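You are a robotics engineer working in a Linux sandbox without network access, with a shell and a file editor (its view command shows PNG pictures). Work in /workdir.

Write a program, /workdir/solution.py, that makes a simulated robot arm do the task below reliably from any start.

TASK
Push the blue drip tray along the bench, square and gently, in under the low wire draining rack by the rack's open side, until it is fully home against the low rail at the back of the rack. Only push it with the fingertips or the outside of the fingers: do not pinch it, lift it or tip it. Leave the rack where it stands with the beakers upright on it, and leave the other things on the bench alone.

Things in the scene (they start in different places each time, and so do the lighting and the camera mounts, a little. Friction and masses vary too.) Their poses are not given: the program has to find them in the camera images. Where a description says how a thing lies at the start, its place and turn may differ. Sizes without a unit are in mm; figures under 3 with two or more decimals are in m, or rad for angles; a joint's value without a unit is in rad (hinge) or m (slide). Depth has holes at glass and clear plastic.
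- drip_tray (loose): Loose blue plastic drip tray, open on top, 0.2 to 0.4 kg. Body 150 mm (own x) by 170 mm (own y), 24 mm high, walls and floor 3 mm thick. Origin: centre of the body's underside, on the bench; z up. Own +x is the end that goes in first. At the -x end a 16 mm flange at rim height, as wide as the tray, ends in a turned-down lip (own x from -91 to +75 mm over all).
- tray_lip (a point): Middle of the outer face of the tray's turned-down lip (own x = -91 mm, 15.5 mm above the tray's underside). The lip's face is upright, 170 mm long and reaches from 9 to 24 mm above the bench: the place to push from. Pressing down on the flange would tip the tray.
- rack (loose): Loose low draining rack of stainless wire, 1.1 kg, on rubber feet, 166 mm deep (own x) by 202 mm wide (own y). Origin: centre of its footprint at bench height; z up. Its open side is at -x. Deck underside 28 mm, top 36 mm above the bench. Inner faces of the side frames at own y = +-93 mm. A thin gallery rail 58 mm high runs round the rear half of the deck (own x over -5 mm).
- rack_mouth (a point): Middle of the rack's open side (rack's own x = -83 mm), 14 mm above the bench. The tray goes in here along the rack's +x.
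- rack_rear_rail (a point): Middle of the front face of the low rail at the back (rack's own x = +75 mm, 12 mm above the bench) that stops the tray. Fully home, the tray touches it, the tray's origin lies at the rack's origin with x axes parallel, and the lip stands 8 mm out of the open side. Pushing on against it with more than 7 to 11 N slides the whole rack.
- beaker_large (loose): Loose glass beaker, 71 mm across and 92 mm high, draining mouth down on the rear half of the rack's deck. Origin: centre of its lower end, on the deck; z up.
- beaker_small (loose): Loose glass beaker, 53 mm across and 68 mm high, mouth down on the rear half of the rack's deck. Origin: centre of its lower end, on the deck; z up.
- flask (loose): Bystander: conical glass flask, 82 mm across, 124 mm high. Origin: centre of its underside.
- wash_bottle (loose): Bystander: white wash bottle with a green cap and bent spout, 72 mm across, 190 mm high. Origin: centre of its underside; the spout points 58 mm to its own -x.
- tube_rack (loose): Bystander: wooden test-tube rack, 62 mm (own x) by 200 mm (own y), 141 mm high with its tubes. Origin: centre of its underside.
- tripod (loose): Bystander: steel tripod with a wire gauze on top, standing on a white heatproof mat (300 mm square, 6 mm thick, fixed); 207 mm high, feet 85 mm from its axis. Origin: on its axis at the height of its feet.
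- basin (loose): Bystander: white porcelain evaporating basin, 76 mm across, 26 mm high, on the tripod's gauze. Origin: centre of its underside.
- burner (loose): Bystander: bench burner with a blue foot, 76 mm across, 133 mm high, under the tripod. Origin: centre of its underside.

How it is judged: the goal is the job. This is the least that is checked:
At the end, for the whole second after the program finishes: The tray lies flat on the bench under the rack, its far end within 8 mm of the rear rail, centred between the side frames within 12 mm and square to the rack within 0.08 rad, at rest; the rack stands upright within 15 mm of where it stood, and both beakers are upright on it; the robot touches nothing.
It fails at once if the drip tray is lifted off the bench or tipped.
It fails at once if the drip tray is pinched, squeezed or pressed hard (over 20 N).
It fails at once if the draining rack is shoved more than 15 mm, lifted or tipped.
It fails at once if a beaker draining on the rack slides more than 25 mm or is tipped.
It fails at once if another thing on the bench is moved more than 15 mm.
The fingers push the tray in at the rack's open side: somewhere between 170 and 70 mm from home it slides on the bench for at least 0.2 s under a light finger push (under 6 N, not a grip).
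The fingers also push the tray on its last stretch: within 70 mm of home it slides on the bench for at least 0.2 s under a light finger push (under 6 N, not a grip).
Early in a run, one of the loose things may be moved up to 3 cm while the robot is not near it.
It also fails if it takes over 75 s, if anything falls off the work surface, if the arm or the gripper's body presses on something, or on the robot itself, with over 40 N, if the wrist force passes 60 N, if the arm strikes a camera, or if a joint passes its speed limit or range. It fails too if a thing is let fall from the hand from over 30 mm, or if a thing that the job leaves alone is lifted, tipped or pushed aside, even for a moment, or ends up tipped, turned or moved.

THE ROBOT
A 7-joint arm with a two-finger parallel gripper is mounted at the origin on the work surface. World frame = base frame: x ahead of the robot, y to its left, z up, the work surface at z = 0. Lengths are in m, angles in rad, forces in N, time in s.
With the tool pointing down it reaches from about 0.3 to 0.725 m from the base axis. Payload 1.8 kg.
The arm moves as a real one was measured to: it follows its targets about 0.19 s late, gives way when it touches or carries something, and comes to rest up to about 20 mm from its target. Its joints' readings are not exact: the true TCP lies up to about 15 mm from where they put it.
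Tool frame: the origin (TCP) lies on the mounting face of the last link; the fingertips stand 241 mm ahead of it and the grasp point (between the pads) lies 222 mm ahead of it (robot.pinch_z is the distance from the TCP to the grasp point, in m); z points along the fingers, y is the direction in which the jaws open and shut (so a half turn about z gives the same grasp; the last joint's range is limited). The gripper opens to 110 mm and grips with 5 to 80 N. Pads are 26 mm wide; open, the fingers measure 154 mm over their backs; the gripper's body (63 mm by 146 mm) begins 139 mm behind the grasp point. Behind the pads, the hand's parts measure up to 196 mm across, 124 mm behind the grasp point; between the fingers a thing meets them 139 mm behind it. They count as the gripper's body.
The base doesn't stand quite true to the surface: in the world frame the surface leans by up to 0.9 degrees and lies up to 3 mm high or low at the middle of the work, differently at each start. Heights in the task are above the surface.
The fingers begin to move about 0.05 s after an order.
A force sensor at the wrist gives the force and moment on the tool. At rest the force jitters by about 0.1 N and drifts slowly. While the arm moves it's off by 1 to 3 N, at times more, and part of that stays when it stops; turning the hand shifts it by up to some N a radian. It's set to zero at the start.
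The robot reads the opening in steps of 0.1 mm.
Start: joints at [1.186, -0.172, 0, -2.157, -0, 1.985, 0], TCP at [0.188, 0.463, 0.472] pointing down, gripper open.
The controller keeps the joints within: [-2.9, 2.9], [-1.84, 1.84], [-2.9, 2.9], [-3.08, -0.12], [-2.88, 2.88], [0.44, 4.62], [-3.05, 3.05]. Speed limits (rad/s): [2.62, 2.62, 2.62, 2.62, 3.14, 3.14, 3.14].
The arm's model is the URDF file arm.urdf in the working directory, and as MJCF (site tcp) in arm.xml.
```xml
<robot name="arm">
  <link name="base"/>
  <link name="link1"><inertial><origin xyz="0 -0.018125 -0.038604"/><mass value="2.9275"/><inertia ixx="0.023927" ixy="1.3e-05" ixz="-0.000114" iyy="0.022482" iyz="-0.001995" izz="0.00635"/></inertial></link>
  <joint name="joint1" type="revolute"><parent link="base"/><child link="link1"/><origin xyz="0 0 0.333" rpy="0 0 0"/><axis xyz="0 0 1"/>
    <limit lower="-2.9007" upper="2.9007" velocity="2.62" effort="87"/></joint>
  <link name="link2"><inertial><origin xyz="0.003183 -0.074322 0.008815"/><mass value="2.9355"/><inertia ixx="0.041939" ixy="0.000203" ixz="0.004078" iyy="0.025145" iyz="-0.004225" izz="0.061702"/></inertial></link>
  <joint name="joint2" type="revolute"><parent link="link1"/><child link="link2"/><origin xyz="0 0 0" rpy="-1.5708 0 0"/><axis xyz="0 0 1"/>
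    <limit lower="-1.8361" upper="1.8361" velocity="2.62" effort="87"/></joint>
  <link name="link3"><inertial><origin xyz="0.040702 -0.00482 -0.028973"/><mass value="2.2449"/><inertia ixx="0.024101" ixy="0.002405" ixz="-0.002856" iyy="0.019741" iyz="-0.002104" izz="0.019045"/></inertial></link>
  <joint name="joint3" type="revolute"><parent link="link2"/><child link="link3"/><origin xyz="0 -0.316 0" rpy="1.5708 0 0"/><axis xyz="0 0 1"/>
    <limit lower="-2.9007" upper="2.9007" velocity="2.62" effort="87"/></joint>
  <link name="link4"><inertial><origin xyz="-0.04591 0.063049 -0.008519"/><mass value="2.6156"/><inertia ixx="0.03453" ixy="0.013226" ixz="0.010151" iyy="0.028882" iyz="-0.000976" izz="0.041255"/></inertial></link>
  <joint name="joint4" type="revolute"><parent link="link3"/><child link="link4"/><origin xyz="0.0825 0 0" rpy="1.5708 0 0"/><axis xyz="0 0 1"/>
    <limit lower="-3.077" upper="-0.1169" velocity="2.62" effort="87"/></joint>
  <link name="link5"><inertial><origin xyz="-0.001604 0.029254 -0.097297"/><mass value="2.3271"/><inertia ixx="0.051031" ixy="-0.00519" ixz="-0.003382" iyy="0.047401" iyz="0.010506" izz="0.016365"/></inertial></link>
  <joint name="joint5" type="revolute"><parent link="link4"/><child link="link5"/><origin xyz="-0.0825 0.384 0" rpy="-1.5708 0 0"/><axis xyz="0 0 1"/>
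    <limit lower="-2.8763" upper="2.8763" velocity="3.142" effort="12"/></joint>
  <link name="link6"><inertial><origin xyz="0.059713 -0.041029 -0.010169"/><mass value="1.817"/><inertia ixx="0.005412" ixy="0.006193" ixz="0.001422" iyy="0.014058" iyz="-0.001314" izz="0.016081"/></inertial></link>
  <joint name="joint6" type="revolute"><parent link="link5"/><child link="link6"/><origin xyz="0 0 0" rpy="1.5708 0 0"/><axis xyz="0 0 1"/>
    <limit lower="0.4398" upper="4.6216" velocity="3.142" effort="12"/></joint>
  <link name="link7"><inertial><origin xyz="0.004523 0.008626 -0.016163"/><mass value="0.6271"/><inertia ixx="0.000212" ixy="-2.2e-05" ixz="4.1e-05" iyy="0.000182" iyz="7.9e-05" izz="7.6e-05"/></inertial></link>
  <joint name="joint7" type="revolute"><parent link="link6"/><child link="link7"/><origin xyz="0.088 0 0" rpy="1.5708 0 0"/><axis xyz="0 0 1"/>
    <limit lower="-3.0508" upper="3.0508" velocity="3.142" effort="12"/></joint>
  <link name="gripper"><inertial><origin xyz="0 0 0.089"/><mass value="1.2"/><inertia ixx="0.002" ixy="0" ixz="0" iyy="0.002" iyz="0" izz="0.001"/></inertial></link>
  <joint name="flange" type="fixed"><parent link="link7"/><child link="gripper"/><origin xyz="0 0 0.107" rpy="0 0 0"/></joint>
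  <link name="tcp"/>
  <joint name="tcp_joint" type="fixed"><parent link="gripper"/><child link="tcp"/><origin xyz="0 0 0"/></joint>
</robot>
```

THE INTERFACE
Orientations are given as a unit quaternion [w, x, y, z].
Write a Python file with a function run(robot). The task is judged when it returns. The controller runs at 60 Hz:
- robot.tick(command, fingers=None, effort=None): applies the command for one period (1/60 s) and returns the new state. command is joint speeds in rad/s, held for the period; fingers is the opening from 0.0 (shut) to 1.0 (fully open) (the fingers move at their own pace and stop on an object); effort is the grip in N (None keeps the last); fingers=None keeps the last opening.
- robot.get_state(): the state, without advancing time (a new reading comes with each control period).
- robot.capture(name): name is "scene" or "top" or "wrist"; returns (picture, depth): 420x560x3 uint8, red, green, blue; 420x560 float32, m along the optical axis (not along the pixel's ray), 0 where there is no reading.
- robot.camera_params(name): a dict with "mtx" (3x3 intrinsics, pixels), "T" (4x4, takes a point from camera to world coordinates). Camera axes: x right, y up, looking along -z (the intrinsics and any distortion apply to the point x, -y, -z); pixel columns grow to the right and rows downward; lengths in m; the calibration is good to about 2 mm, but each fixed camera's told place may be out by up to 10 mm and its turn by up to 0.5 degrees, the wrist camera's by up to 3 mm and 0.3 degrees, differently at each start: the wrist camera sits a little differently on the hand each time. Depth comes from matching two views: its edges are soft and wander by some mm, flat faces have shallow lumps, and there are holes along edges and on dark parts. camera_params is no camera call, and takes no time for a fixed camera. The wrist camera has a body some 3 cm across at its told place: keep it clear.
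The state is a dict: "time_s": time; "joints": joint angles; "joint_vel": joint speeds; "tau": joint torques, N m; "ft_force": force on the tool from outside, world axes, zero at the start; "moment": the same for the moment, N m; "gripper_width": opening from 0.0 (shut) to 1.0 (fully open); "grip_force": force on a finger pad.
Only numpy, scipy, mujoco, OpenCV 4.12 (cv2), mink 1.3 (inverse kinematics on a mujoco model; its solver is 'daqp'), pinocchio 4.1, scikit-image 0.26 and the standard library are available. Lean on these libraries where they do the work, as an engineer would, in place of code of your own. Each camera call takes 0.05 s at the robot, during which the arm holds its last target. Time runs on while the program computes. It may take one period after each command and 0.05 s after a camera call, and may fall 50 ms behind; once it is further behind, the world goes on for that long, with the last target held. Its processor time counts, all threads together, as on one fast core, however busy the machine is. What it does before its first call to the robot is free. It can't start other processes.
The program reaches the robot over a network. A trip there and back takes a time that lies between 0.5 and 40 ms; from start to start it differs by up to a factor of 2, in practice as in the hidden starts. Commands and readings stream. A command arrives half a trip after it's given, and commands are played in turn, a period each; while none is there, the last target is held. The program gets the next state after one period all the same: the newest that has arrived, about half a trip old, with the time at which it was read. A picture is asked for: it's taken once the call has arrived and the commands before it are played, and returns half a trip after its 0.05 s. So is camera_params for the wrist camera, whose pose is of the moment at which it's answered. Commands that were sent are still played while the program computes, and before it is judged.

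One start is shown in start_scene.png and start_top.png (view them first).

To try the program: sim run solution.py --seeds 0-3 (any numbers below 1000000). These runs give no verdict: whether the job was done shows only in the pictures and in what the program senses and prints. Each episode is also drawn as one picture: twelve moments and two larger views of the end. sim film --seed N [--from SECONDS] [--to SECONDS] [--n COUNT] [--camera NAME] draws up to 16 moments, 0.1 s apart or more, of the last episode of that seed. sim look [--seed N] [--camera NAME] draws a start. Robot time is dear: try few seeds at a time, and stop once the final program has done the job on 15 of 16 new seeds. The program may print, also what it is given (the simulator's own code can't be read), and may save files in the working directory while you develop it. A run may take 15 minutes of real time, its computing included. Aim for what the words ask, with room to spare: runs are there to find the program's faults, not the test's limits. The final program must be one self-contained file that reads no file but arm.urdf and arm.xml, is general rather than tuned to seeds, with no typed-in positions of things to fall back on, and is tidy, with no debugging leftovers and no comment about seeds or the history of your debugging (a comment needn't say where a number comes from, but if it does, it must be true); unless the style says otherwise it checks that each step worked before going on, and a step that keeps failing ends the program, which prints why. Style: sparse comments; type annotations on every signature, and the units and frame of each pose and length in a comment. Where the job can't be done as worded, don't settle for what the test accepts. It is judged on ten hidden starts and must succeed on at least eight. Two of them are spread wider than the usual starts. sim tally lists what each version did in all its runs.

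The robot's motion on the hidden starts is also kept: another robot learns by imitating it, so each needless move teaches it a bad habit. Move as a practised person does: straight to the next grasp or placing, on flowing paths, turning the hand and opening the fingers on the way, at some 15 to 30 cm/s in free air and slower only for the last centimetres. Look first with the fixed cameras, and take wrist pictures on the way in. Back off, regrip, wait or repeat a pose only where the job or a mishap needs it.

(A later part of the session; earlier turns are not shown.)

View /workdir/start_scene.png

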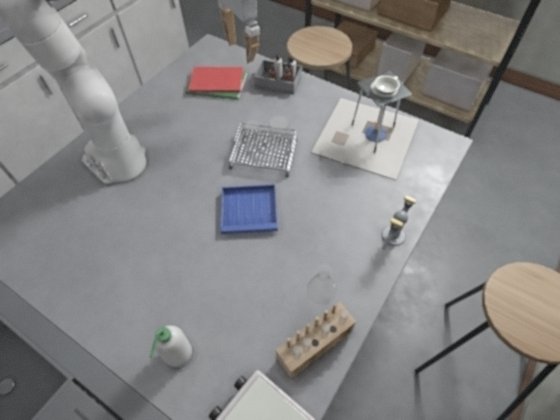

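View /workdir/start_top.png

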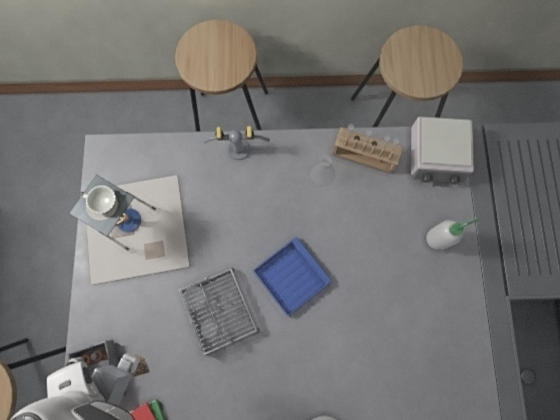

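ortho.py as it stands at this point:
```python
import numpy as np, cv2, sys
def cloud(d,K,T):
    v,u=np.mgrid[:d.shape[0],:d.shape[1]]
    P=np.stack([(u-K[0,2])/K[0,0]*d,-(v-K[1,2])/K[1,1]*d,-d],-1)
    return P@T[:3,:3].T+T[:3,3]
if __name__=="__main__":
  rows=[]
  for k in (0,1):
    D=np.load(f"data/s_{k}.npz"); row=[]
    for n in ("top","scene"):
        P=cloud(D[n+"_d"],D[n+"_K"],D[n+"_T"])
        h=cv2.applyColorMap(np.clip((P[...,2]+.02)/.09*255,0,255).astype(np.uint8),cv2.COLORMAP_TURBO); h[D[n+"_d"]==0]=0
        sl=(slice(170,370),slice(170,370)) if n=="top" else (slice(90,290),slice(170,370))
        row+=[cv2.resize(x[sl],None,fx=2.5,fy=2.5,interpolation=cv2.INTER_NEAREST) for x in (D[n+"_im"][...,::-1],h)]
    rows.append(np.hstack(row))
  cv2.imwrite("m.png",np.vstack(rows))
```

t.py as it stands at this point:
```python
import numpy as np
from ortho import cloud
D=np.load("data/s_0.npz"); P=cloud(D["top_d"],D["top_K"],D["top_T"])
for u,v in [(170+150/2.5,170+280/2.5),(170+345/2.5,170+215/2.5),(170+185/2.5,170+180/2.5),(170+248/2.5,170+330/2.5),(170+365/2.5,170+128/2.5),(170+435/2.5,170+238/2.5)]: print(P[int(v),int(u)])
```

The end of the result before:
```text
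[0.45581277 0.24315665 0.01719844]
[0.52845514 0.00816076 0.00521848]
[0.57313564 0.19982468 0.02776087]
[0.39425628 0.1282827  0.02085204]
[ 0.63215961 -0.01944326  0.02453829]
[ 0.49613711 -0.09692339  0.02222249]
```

```bash
cd /workdir; cat > explore.py <<'E'
import numpy as np, mujoco, mink, pickle, time
from scipy.spatial.transform import Rotation as Ro
m=mujoco.MjModel.from_xml_path("arm.xml")
def run(robot):
    cfg=mink.Configuration(m); s=robot.get_state(); cfg.update(s["joints"])
    ft=mink.FrameTask("tcp","site",1.0,0.5); pt=mink.PostureTask(m,[0,0,.05,0,0,0,0]); pt.set_target(s["joints"])
    log=[]; pics=[]
    T=cfg.get_transform_frame_to_world("tcp","site").as_matrix()
    cur=np.r_[T[:3,3]+T[:3,2]*.241,np.arctan2(T[1,0],T[0,0])]
    def pose(p):
        c,sn=np.cos(p[3]),np.sin(p[3]); T=np.eye(4); T[:3,:3]=[[c,sn,0],[sn,-c,0],[0,0,-1]]; T[:3,3]=p[:3]+[0,0,.241]; return mink.SE3.from_matrix(T)
    def go(p,dur,hold=0.6):
        nonlocal cur
        p=np.array(p); n=int(dur*60)
        for i in range(n+int(hold*60)):
            u=min(1,(i+1)/n); u=u**3*(10-15*u+6*u*u)
            ft.set_target(pose(cur+(p-cur)*u))
            v=mink.solve_ik(cfg,[ft,pt],1/60,"daqp",damping=1e-6); cfg.integrate_inplace(v,1/60)
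            s=robot.tick(v); log.append((cfg.q.copy(),s))
        cur=p
    def snap(names=("wrist",)):
        for n in names:
            im,d=robot.capture(n); p=robot.camera_params(n); pics.append((n,im,d,p,robot.get_state(),len(log)))
    snap(("top","scene","top","scene"))
    h=np.radians(120); e=np.array([np.cos(h),np.sin(h),0,0])
    go([.42,.22,.23,np.radians(112)],1.8); snap()
    go([.47,.18,.17,np.radians(112)],1.0); snap()
    go([.50,.11,.10,np.radians(112)],1.0); snap(("wrist","top","scene"))
    go([.53,.02,.18,h],1.0); snap()
    a=np.array([.582,-.09,.06,h])
    go(a,1.5); snap(("wrist","top","scene"))
    go(a+e*.03,1.5); snap()
    go(a+e*.12,2); snap(("wrist","top","scene"))
    go(a+e*.12+[.02,0,0,0],1); snap()
    go(a+e*.12+[-.02,0,0,0],1); snap()
    go(a+e*.03,1.5); snap()
    pickle.dump((log,pics),open("data/ex0.pkl","wb"))
E
sim run explore.py --seeds 0-0; cat > t.py <<'E'
import numpy as np, cv2, pickle
from ortho import cloud
log,pics=pickle.load(open("data/ex0.pkl","rb"))
W=[p for p in pics if p[0]=="wrist"]
row=[]
for n,im,d,p,s,k in [W[i] for i in (0,1,2,3,4,6)]:
    P=cloud(d,p["mtx"],p["T"]); h=cv2.applyColorMap(np.clip((P[...,2]+.02)/.09*255,0,255).astype(np.uint8),cv2.COLORMAP_TURBO); h[d==0]=0
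    row.append(np.vstack([im[...,::-1],h]))
cv2.imwrite("m.png",np.vstack([np.hstack(row[:3]),np.hstack(row[3:])]))
F=[p[1][...,::-1] for p in pics if p[0]!="wrist"][4:]
cv2.imwrite("m2.png",np.vstack([np.hstack(F[0::2]),np.hstack(F[1::2])]))
E
python t.py
```

View /workdir/m.png

View /workdir/m2.png

```text
seed 0: ran (21.89 s)
  peaks (forces smoothed over 0.04 s; joint_speed as a share of its limit): {'wrist_N': 1.48, 'joint_speed': 0.49}
seed 0 drawn, picture: /workdir/pics/film_17_0.png
1 run
```

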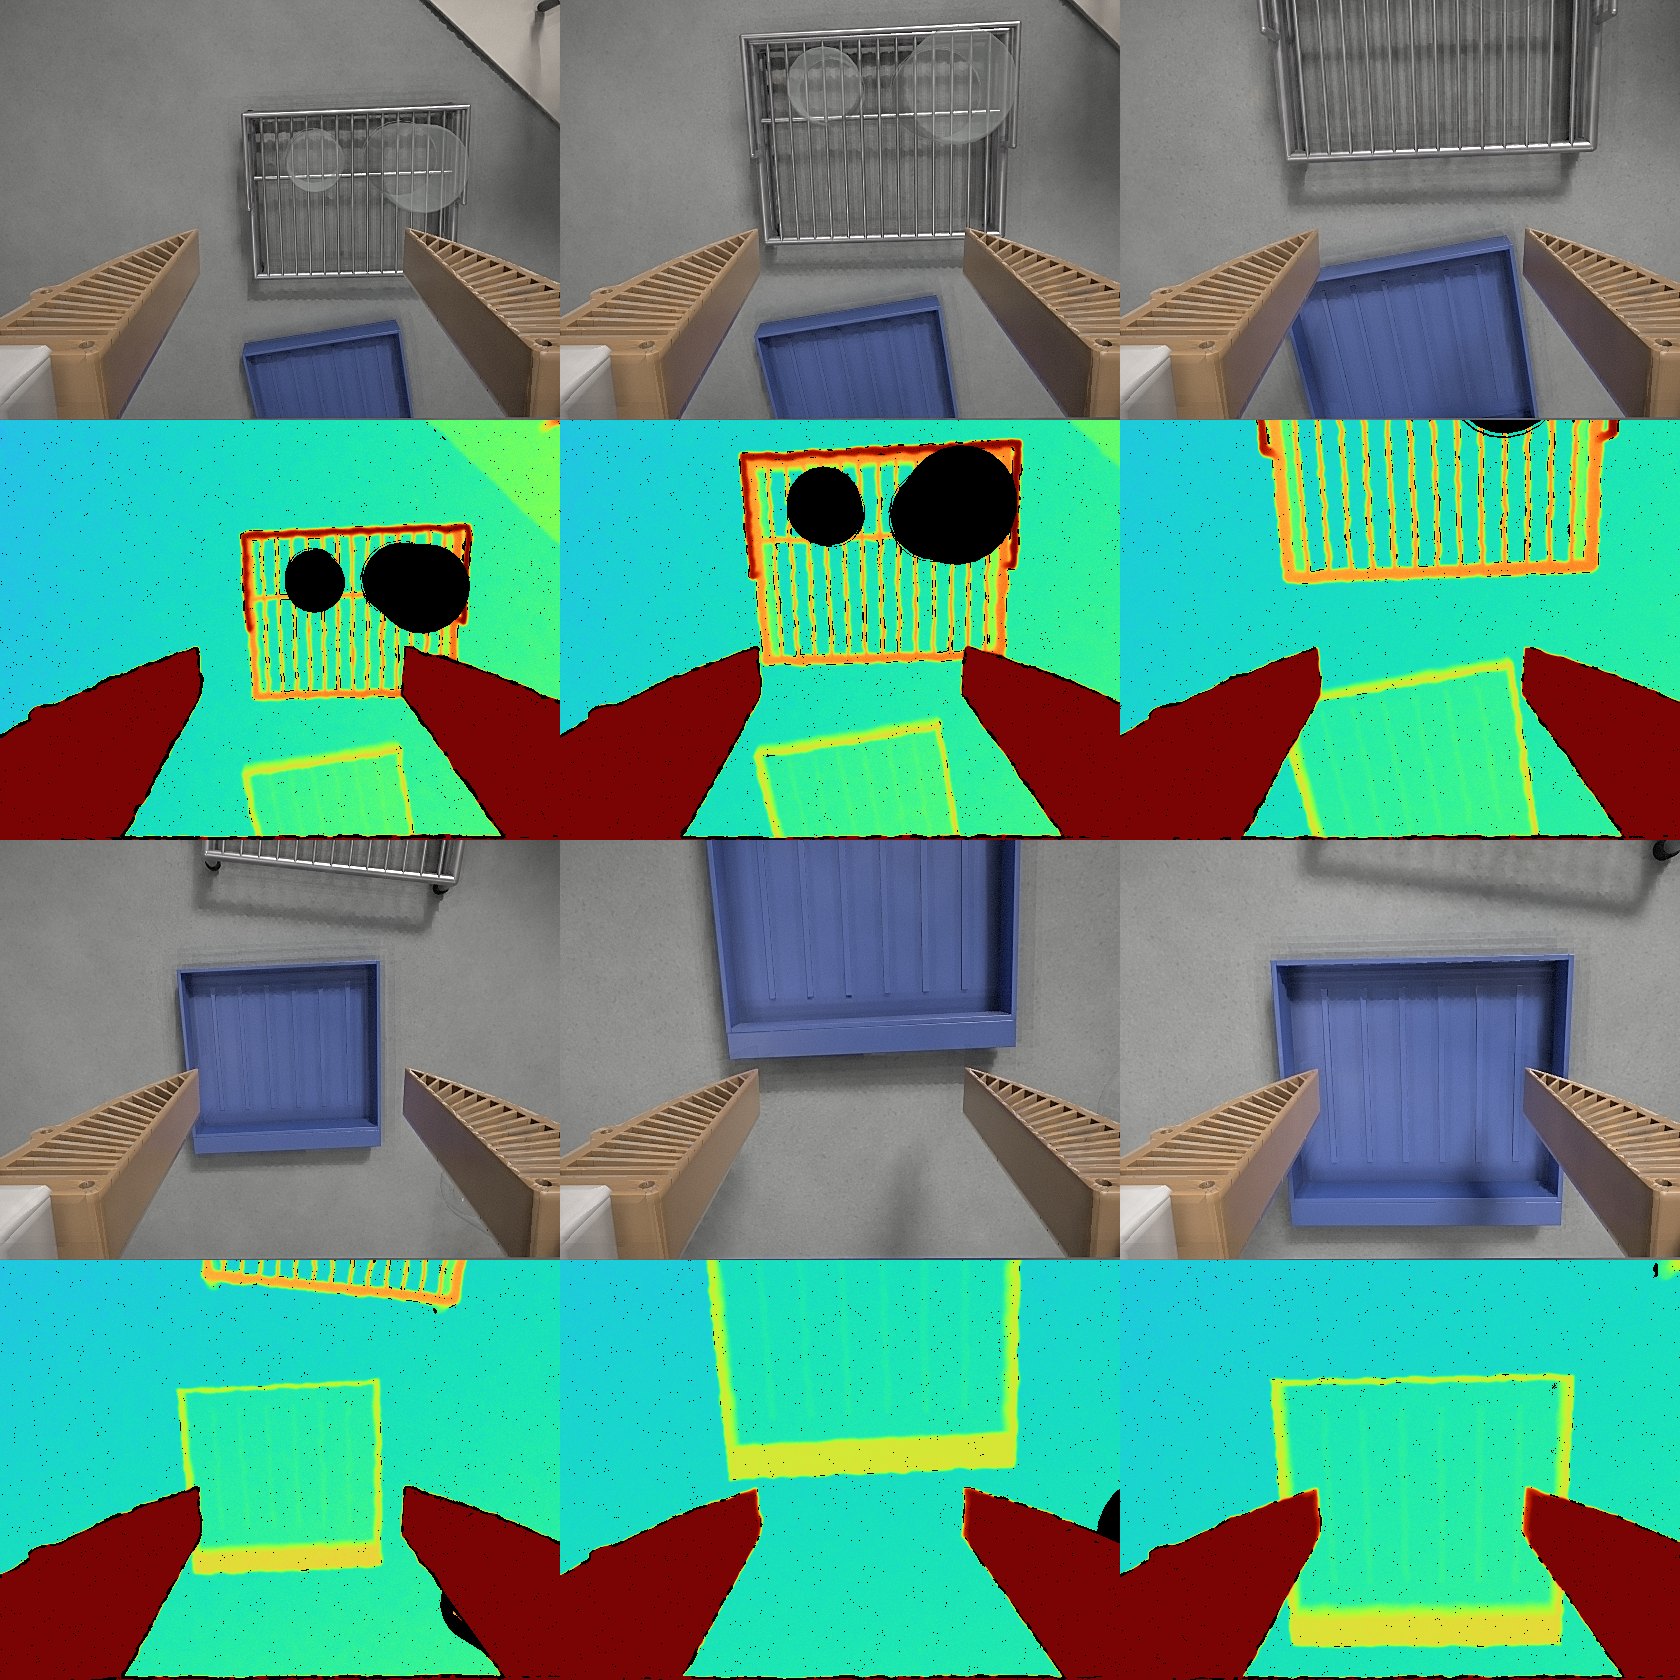

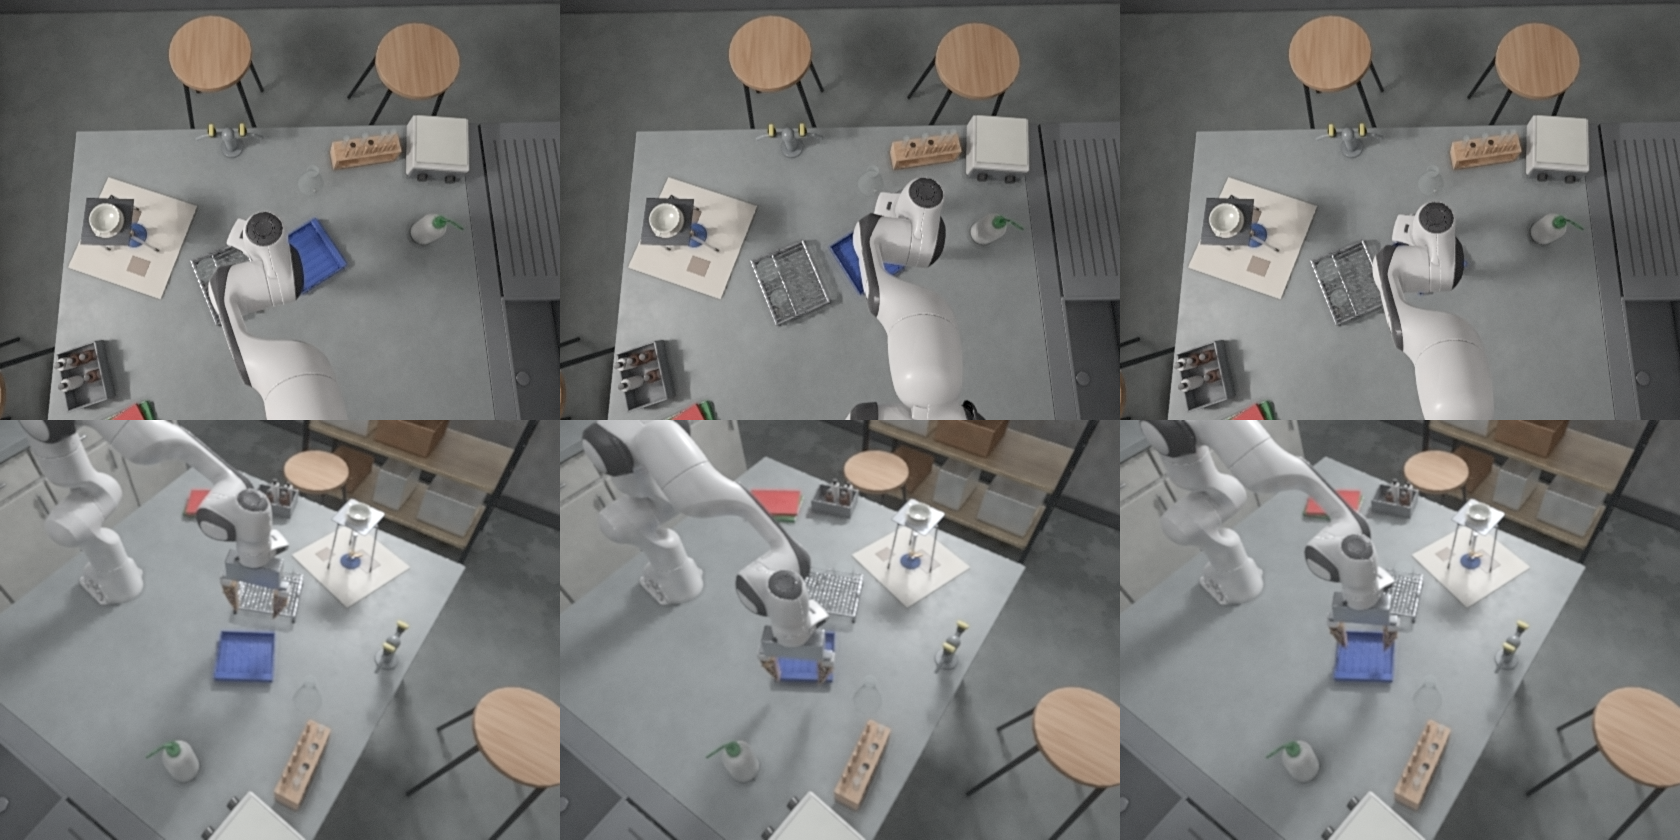

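```bash
cd /workdir; cat > plot.py <<'E'
import numpy as np, cv2
def plot(panels,fn,w=1600,h=170):
    out=[]; cols=[(200,0,0),(0,140,0),(0,0,220),(0,150,200),(160,0,160),(120,120,0),(0,0,0)]
    for name,t,Y in panels:
        Y=np.asarray(Y,float).reshape(len(t),-1); im=np.full((h,w,3),255,np.uint8); lo,hi=np.nanmin(Y),np.nanmax(Y); hi+=1e-9
        X=lambda t_:(t_-t[0])/(t[-1]-t[0])*(w-1); F=lambda y:(hi-y)/(hi-lo)*(h-11)+5
        for s in range(int(t[0])+1,int(t[-1])+1): cv2.line(im,(int(X(s)),0),(int(X(s)),h),(225,225,225)); cv2.putText(im,str(s),(int(X(s)),h-3),0,.35,(90,90,90))
        if lo<0<hi: cv2.line(im,(0,int(F(0))),(w,int(F(0))),(170,170,170))
        for j in range(Y.shape[1]): cv2.polylines(im,[np.c_[X(np.asarray(t)),F(Y[:,j])].astype(np.int32)],False,cols[j%7],1,cv2.LINE_AA)
        cv2.putText(im,f"{name} [{lo:.4g},{hi:.4g}]",(5,14),0,.5,(0,0,0)); im[-1]=0; out.append(im)
    cv2.imwrite(fn,np.vstack(out))
E
cat > t.py <<'E'
import numpy as np, pickle, mujoco
from plot import plot
np.set_printoptions(precision=4,suppress=True,linewidth=150)
log,pics=pickle.load(open("data/ex0.pkl","rb"))
t=np.array([s["time_s"] for q,s in log]); Q=np.array([q for q,s in log]); q=np.array([s["joints"] for _,s in log]); F=np.array([s["ft_force"] for _,s in log])
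V=np.gradient(Q,axis=0)*60
plot([(f"j{j+1} err, .19v",t,np.c_[Q[:,j]-q[:,j],.19*V[:,j]].clip(-.06,.06)) for j in range(7)]+[("F",t,F)],"m.png")
for p in pics: print(p[0],p[4]["time_s"],Q[p[5]-1]-p[4]["joints"])
print(np.unique(np.round(np.diff(t),3),return_counts=True))
E
python t.py
```

View /workdir/m.png

```text
top 0.0583 [-1.2984  0.4035  0.      0.0311 -0.      0.3719 -2.2069]
scene 0.1167 [-1.2984  0.4035  0.      0.0311  0.      0.372  -2.2068]
top 0.175 [-1.2984  0.4035  0.      0.0311  0.      0.372  -2.2068]
scene 0.2333 [-1.2984  0.4035  0.      0.0311  0.      0.3719 -2.2068]
wrist 2.7083 [-0.0107  0.0113  0.0115  0.0176 -0.      0.0035 -0.0147]
wrist 4.3833 [-0.0108 -0.0006  0.0112  0.0078 -0.      0.0059 -0.0146]
wrist 6.0583 [-0.0091 -0.0078  0.0095 -0.0069 -0.      0.0144 -0.014 ]
top 6.1167 [-0.0091 -0.0078  0.0095 -0.0069 -0.      0.0144 -0.014 ]
scene 6.175 [-0.0091 -0.0079  0.0095 -0.0069 -0.      0.0144 -0.0141]
wrist 7.8417 [-0.0073 -0.0063  0.0073  0.0098 -0.     -0.0237 -0.0149]
wrist 10.0083 [-0.0093  0.009   0.0073  0.0153  0.      0.0052 -0.0162]
top 10.0667 [-0.0093  0.009   0.0073  0.0153  0.      0.0051 -0.0162]
scene 10.125 [-0.0093  0.009   0.0073  0.0153  0.      0.0051 -0.0162]
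wrist 12.2917 [ 0.0039 -0.0303  0.0005 -0.032   0.      0.0214  0.0199]
wrist 14.9583 [ 0.0052 -0.0308 -0.0001 -0.0301  0.      0.0201  0.0204]
top 15.0167 [ 0.0052 -0.0308 -0.0001 -0.0301  0.      0.0201  0.0204]
scene 15.075 [ 0.0052 -0.0308 -0.0001 -0.0301  0.      0.0201  0.0204]
wrist 16.7417 [ 0.0043  0.0112 -0.0001  0.0184 -0.     -0.0026  0.0194]
wrist 18.4167 [ 0.0063 -0.0299 -0.0001 -0.0286 -0.      0.0199  0.0211]
wrist 20.5917 [-0.0062  0.0099  0.0017  0.0248 -0.     -0.0259 -0.0177]
(array([0.017, 0.083, 0.092, 0.2  , 0.208]), array([1148,    3,    3,    2,    1]))
```

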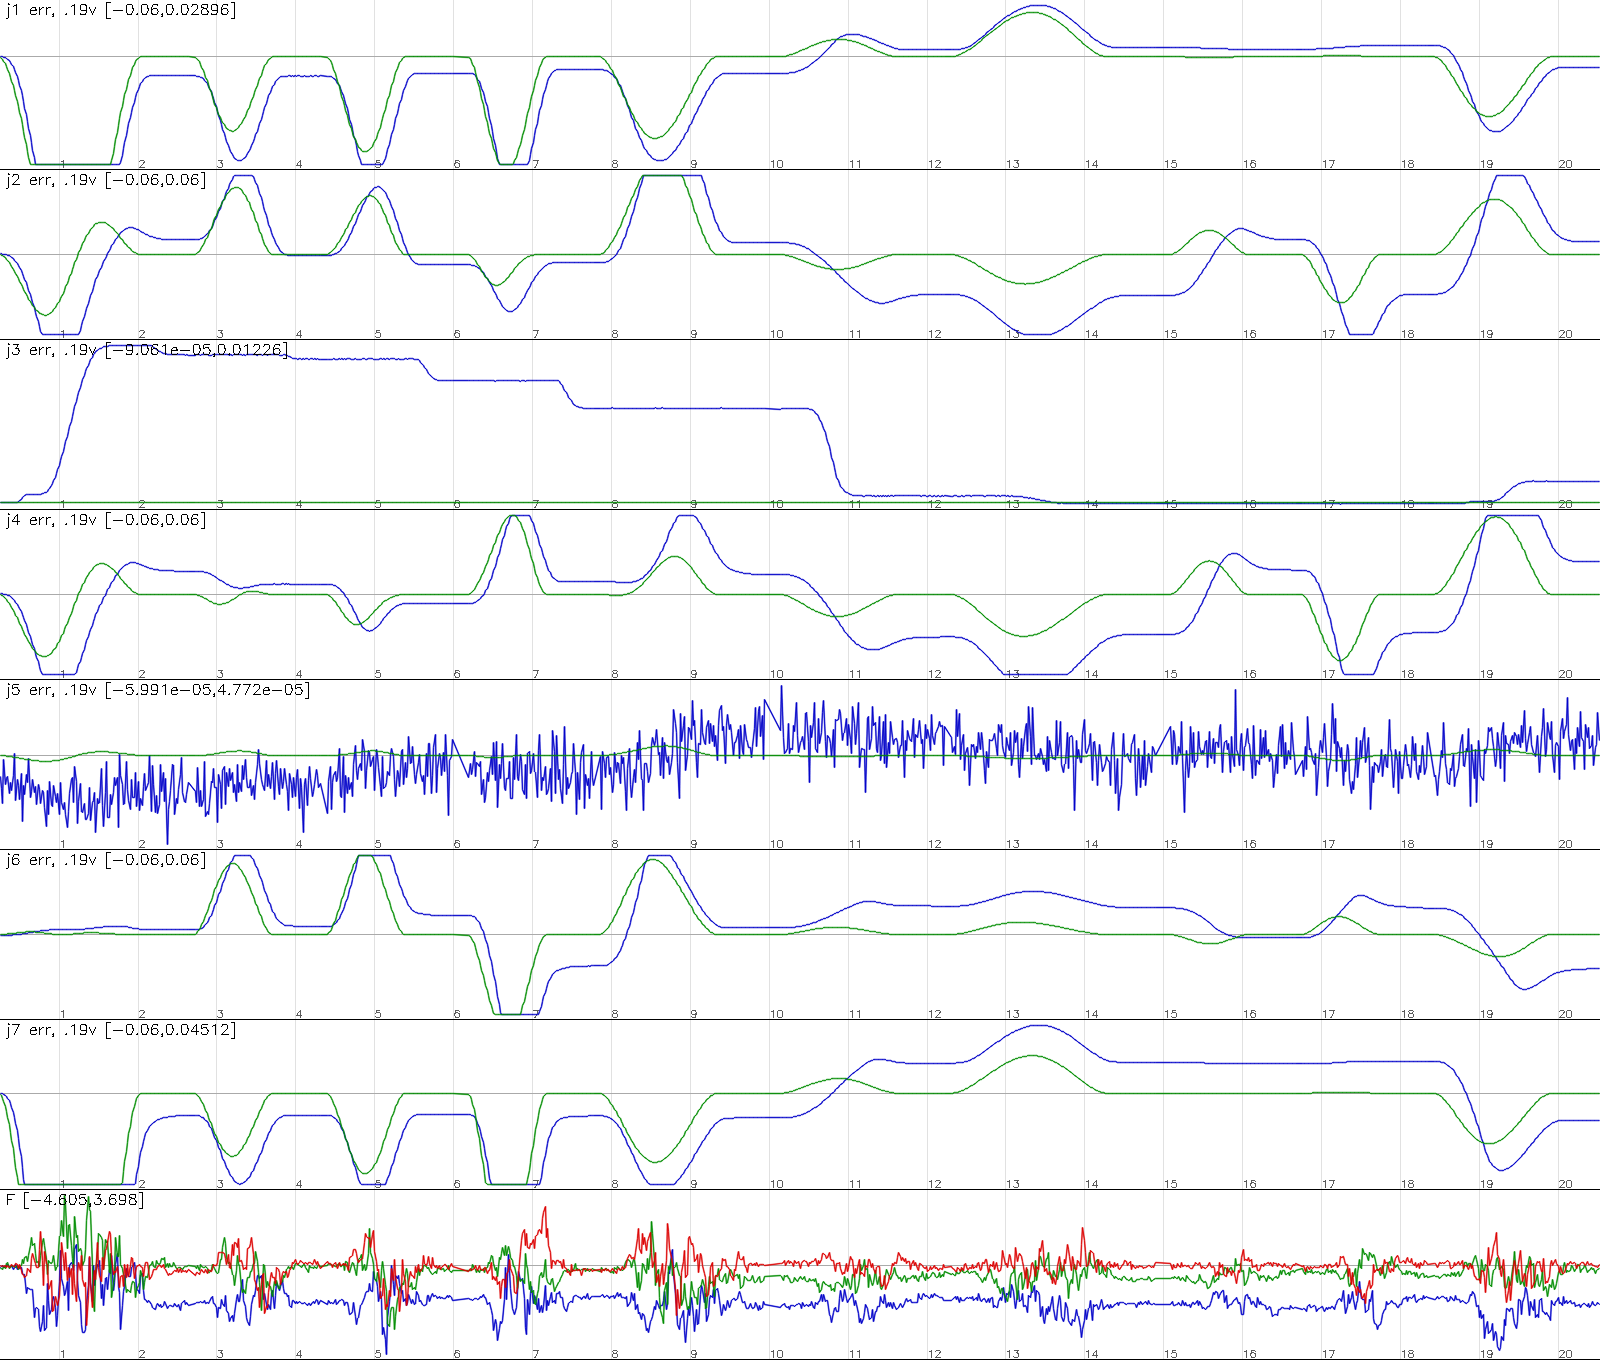

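```bash
cd /workdir; cat > t.py <<'E'
import numpy as np, pickle, mujoco
from plot import plot
from scipy.signal import savgol_filter as sg
np.set_printoptions(precision=4,suppress=True,linewidth=150)
log,pics=pickle.load(open("data/ex0.pkl","rb"))
t=np.array([s["time_s"] for q,s in log]); Q=np.array([q for q,s in log]); q=np.array([s["joints"] for _,s in log]); v=np.array([s["joint_vel"] for _,s in log]); tau=np.array([s["tau"] for _,s in log])
a=sg(v,7,2,deriv=1,delta=1/60,axis=0); vs=sg(q,7,2,deriv=1,delta=1/60,axis=0)
m=mujoco.MjModel.from_xml_path("arm.xml"); d=mujoco.MjData(m); G=[];I=[]
for i in range(len(t)):
    d.qpos[:]=q[i]; d.qvel[:]=0; d.qacc[:]=0; mujoco.mj_inverse(m,d); g=d.qfrc_inverse.copy(); G.append(g)
    d.qvel[:]=v[i]; d.qacc[:]=a[i]; mujoco.mj_inverse(m,d); I.append(d.qfrc_inverse-g)
G=np.array(G);I=np.array(I)
pan=[]
for j in (0,1,3,5,6):
  for dl in (0,1,2,3,4):
    e=np.roll(Q[:,j],dl)-q[:,j]; k=(abs(vs[:,j])>.01); k[:5]=0
    A=np.c_[vs[:,j],I[:,j],np.sign(vs[:,j]),np.ones(len(t))]
    x=np.linalg.lstsq(A[k],e[k],rcond=None)[0]; print(j+1,dl,x,1/x[1],np.std(e[k]-A[k]@x))
    if dl==2: pan.append((f"j{j+1}",t,np.c_[e-A[:,:2]@x[:2],np.clip(vs[:,j]*.2,-.03,.03),(v[:,j]-vs[:,j])*.2]))
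plot(pan+[("tau-G",t,tau-G-I)],"m.png",h=220)
E
python t.py
```

View /workdir/m.png

```text
1 0 [ 0.1736  0.0127  0.0091 -0.0038] 78.9350166735701 0.0032885800396384515
1 1 [ 0.1596  0.011   0.0088 -0.0037] 90.96607138390932 0.002845548773938574
1 2 [ 0.1453  0.0094  0.0086 -0.0036] 106.10331644289117 0.0025444719273528906
1 3 [ 0.1306  0.008   0.0084 -0.0036] 125.43876675779595 0.0023822917254310637
1 4 [ 0.1156  0.0066  0.0082 -0.0035] 150.53654929667852 0.002339013703637375
2 0 [ 0.2074  0.0128  0.02   -0.01  ] 78.0311223770852 0.009896503593547766
2 1 [ 0.1973  0.0115  0.0197 -0.0103] 86.91395068244132 0.009371697953749049
2 2 [ 0.1864  0.0102  0.0194 -0.0105] 97.7292535352549 0.008922413788242219
2 3 [ 0.1748  0.009   0.0191 -0.0108] 111.07766711452557 0.008548775094085746
2 4 [ 0.1625  0.0078  0.0189 -0.011 ] 127.81408271410321 0.008248889868791534
4 0 [ 0.2218  0.0106  0.023  -0.005 ] 94.7632493555749 0.012406365392298026
4 1 [ 0.2108  0.0086  0.0227 -0.005 ] 115.69837676881195 0.01172373521900773
4 2 [ 0.1991  0.0068  0.0224 -0.0051] 147.41419642806105 0.011141943732842805
4 3 [ 0.1867  0.005   0.0221 -0.0051] 200.4958882041704 0.010669049735892312
4 4 [ 0.1736  0.0033  0.0218 -0.0051] 305.9176861421136 0.010310234312930754
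6 0 [ 0.1342 -0.188   0.0311 -0.01  ] -5.318592761098161 0.009965266920532201
6 1 [ 0.1254 -0.1656  0.0301 -0.0097] -6.037781961355027 0.009092793582857762
6 2 [ 0.1158 -0.1437  0.0291 -0.0094] -6.958055607149932 0.008336296647272638
6 3 [ 0.1055 -0.1225  0.0282 -0.009 ] -8.163042031446823 0.007707442858164361
6 4 [ 0.0944 -0.1022  0.0274 -0.0087] -9.786662138117416 0.007214141972754046
7 0 [0.1927 0.6096 0.0188 0.0012] 1.6403396198784252 0.0033175317012509443
7 1 [0.1776 0.5058 0.0186 0.0013] 1.9771641275051712 0.00267102957065323
7 2 [0.1623 0.4092 0.0184 0.0014] 2.4436462883361685 0.002180506690007474
7 3 [0.1467 0.3204 0.0183 0.0015] 3.1213908261906673 0.0018441998763812474
7 4 [0.1308 0.2396 0.0182 0.0016] 4.173948349289452 0.001647004696064708
```

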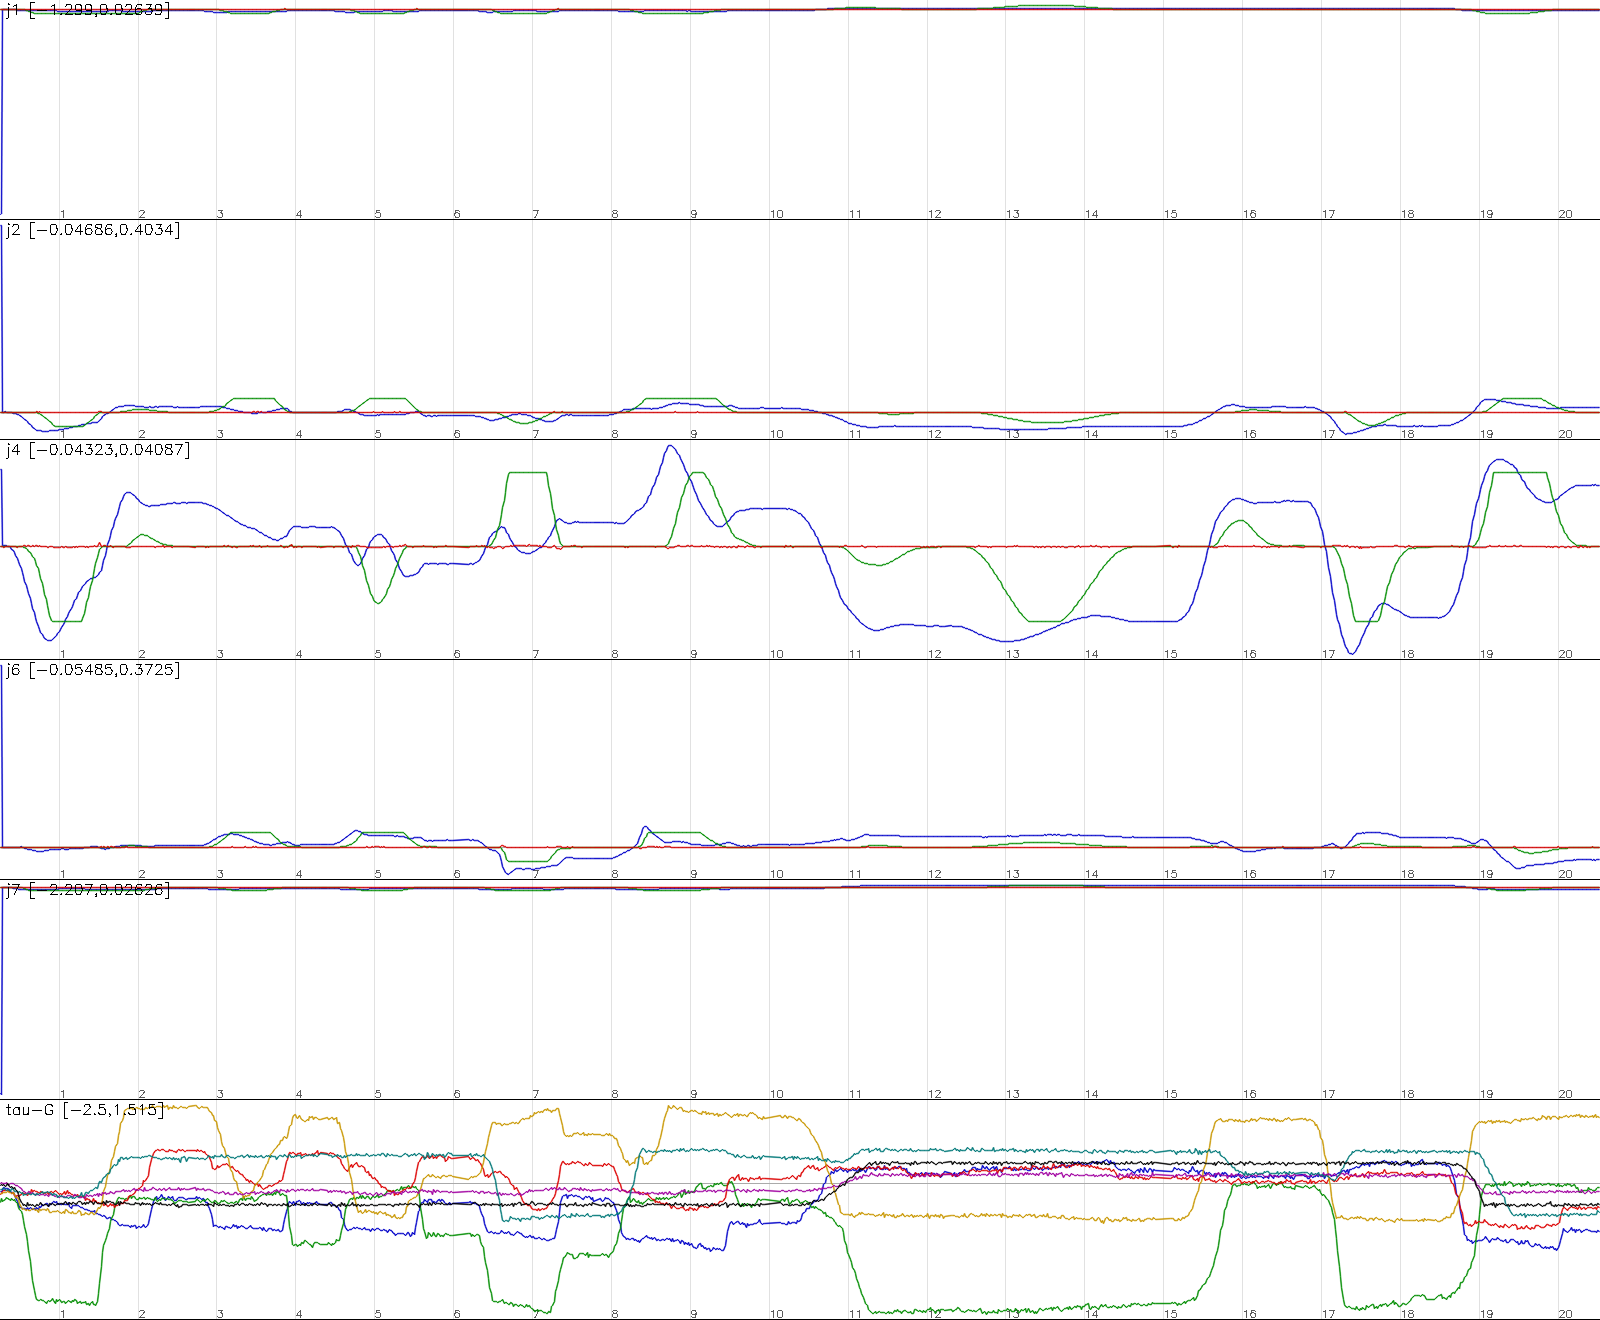

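```bash
cd /workdir; cat >> t.py <<'E'
print("----")
Js=[]
for i in range(len(t)):
    d.qpos[:]=q[i]; mujoco.mj_forward(m,d); J=np.zeros((6,7)); mujoco.mj_jacSite(m,d,J[:3],J[3:],0); Js.append(J)
Js=np.array(Js)
from scipy.optimize import lsq_linear
for dl in (0,.5,1,1.5,2,2.5,3,4):
    Qd=np.array([np.interp(np.arange(len(t))-dl,np.arange(len(t)),Q[:,j]) for j in range(7)]).T
    e=Qd-q; cols=[]
    for x in (e,-v):
        for j in range(7): c=np.zeros_like(e); c[:,j]=x[:,j]; cols.append(c)
        for sl in (slice(0,3),slice(3,6)): cols.append(np.einsum('nki,nkj,nj->ni',Js[:,sl],Js[:,sl],x))
    for j in range(7): c=np.zeros_like(e); c[:,j]=1; cols.append(c)
    A=np.array([c.ravel() for c in cols]).T; y=(tau-G).ravel(); x=np.linalg.lstsq(A,y,rcond=None)[0]
    print(dl,np.std((y-A@x).reshape(-1,7),0)); print("   ",x[:9].round(1),x[9:18].round(2),x[18:].round(2))
E
python t.py | sed -n '/----/,$p'
```

```text
----
0 [0.2177 0.2822 0.1234 0.2821 0.0891 0.1343 0.159 ]
    [   26.6    29.1    43.4    27.8 -1779.8    19.4     8.5   199.     10.8] [ 5.34  7.27  7.99  6.87  3.43  2.49  2.14 25.27  1.12] [-0.19 -0.52 -0.09  0.1   0.02  0.02 -0.03]
0.5 [0.2026 0.2601 0.1135 0.259  0.0839 0.1238 0.1454]
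    [   27.8    29.6    43.7    28.1 -1663.9    20.      9.1   212.5    11. ] [ 5.39  7.38  8.26  6.94  3.21  2.53  2.17 26.39  1.15] [-0.2  -0.48 -0.1   0.08  0.02  0.01 -0.03]
1 [0.1859 0.2367 0.1026 0.2344 0.078  0.1126 0.1307]
    [   29.     29.9    44.     28.4 -1531.1    20.7     9.7   227.7    11.2] [ 5.44  7.47  8.36  6.99  2.96  2.56  2.18 27.65  1.18] [-0.2  -0.44 -0.11  0.06  0.02  0.01 -0.03]
1.5 [0.1692 0.2135 0.092  0.2098 0.0716 0.101  0.1159]
    [   30.2    30.2    44.3    28.5 -1397.8    21.4    10.2   243.7    11.5] [ 5.44  7.53  8.37  6.99  2.66  2.57  2.16 28.82  1.22] [-0.21 -0.4  -0.12  0.04  0.02 -0.   -0.04]
2 [0.1508 0.1893 0.0805 0.1836 0.0644 0.0888 0.1   ]
    [   31.5    30.4    44.6    28.6 -1247.6    22.     10.6   261.7    11.8] [ 5.44  7.56  8.16  6.96  2.31  2.57  2.12 30.12  1.28] [-0.22 -0.36 -0.13  0.01  0.01 -0.01 -0.04]
2.5 [0.1327 0.1659 0.0695 0.1575 0.0568 0.0764 0.0843]
    [   32.7    30.5    44.7    28.5 -1099.3    22.6    10.9   280.5    12.1] [ 5.4   7.57  7.85  6.89  1.92  2.55  2.04 31.25  1.35] [-0.22 -0.31 -0.14 -0.01  0.01 -0.02 -0.04]
3 [0.113  0.1426 0.0581 0.1299 0.0482 0.0633 0.0678]
    [  33.9   30.4   44.7   28.3 -935.2   23.1   11.   301.4   12.6] [ 5.34  7.55  7.26  6.79  1.47  2.51  1.93 32.46  1.44] [-0.23 -0.26 -0.15 -0.05  0.01 -0.03 -0.04]
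4 [0.0755 0.1055 0.0398 0.0748 0.0302 0.0379 0.0368]
    [  36.3   29.8   44.4   27.6 -603.9   23.9   10.8  346.1   13.7] [ 5.12  7.43  5.57  6.48  0.38  2.36  1.62 34.36  1.65] [-0.25 -0.16 -0.18 -0.12  0.   -0.06 -0.03]
```

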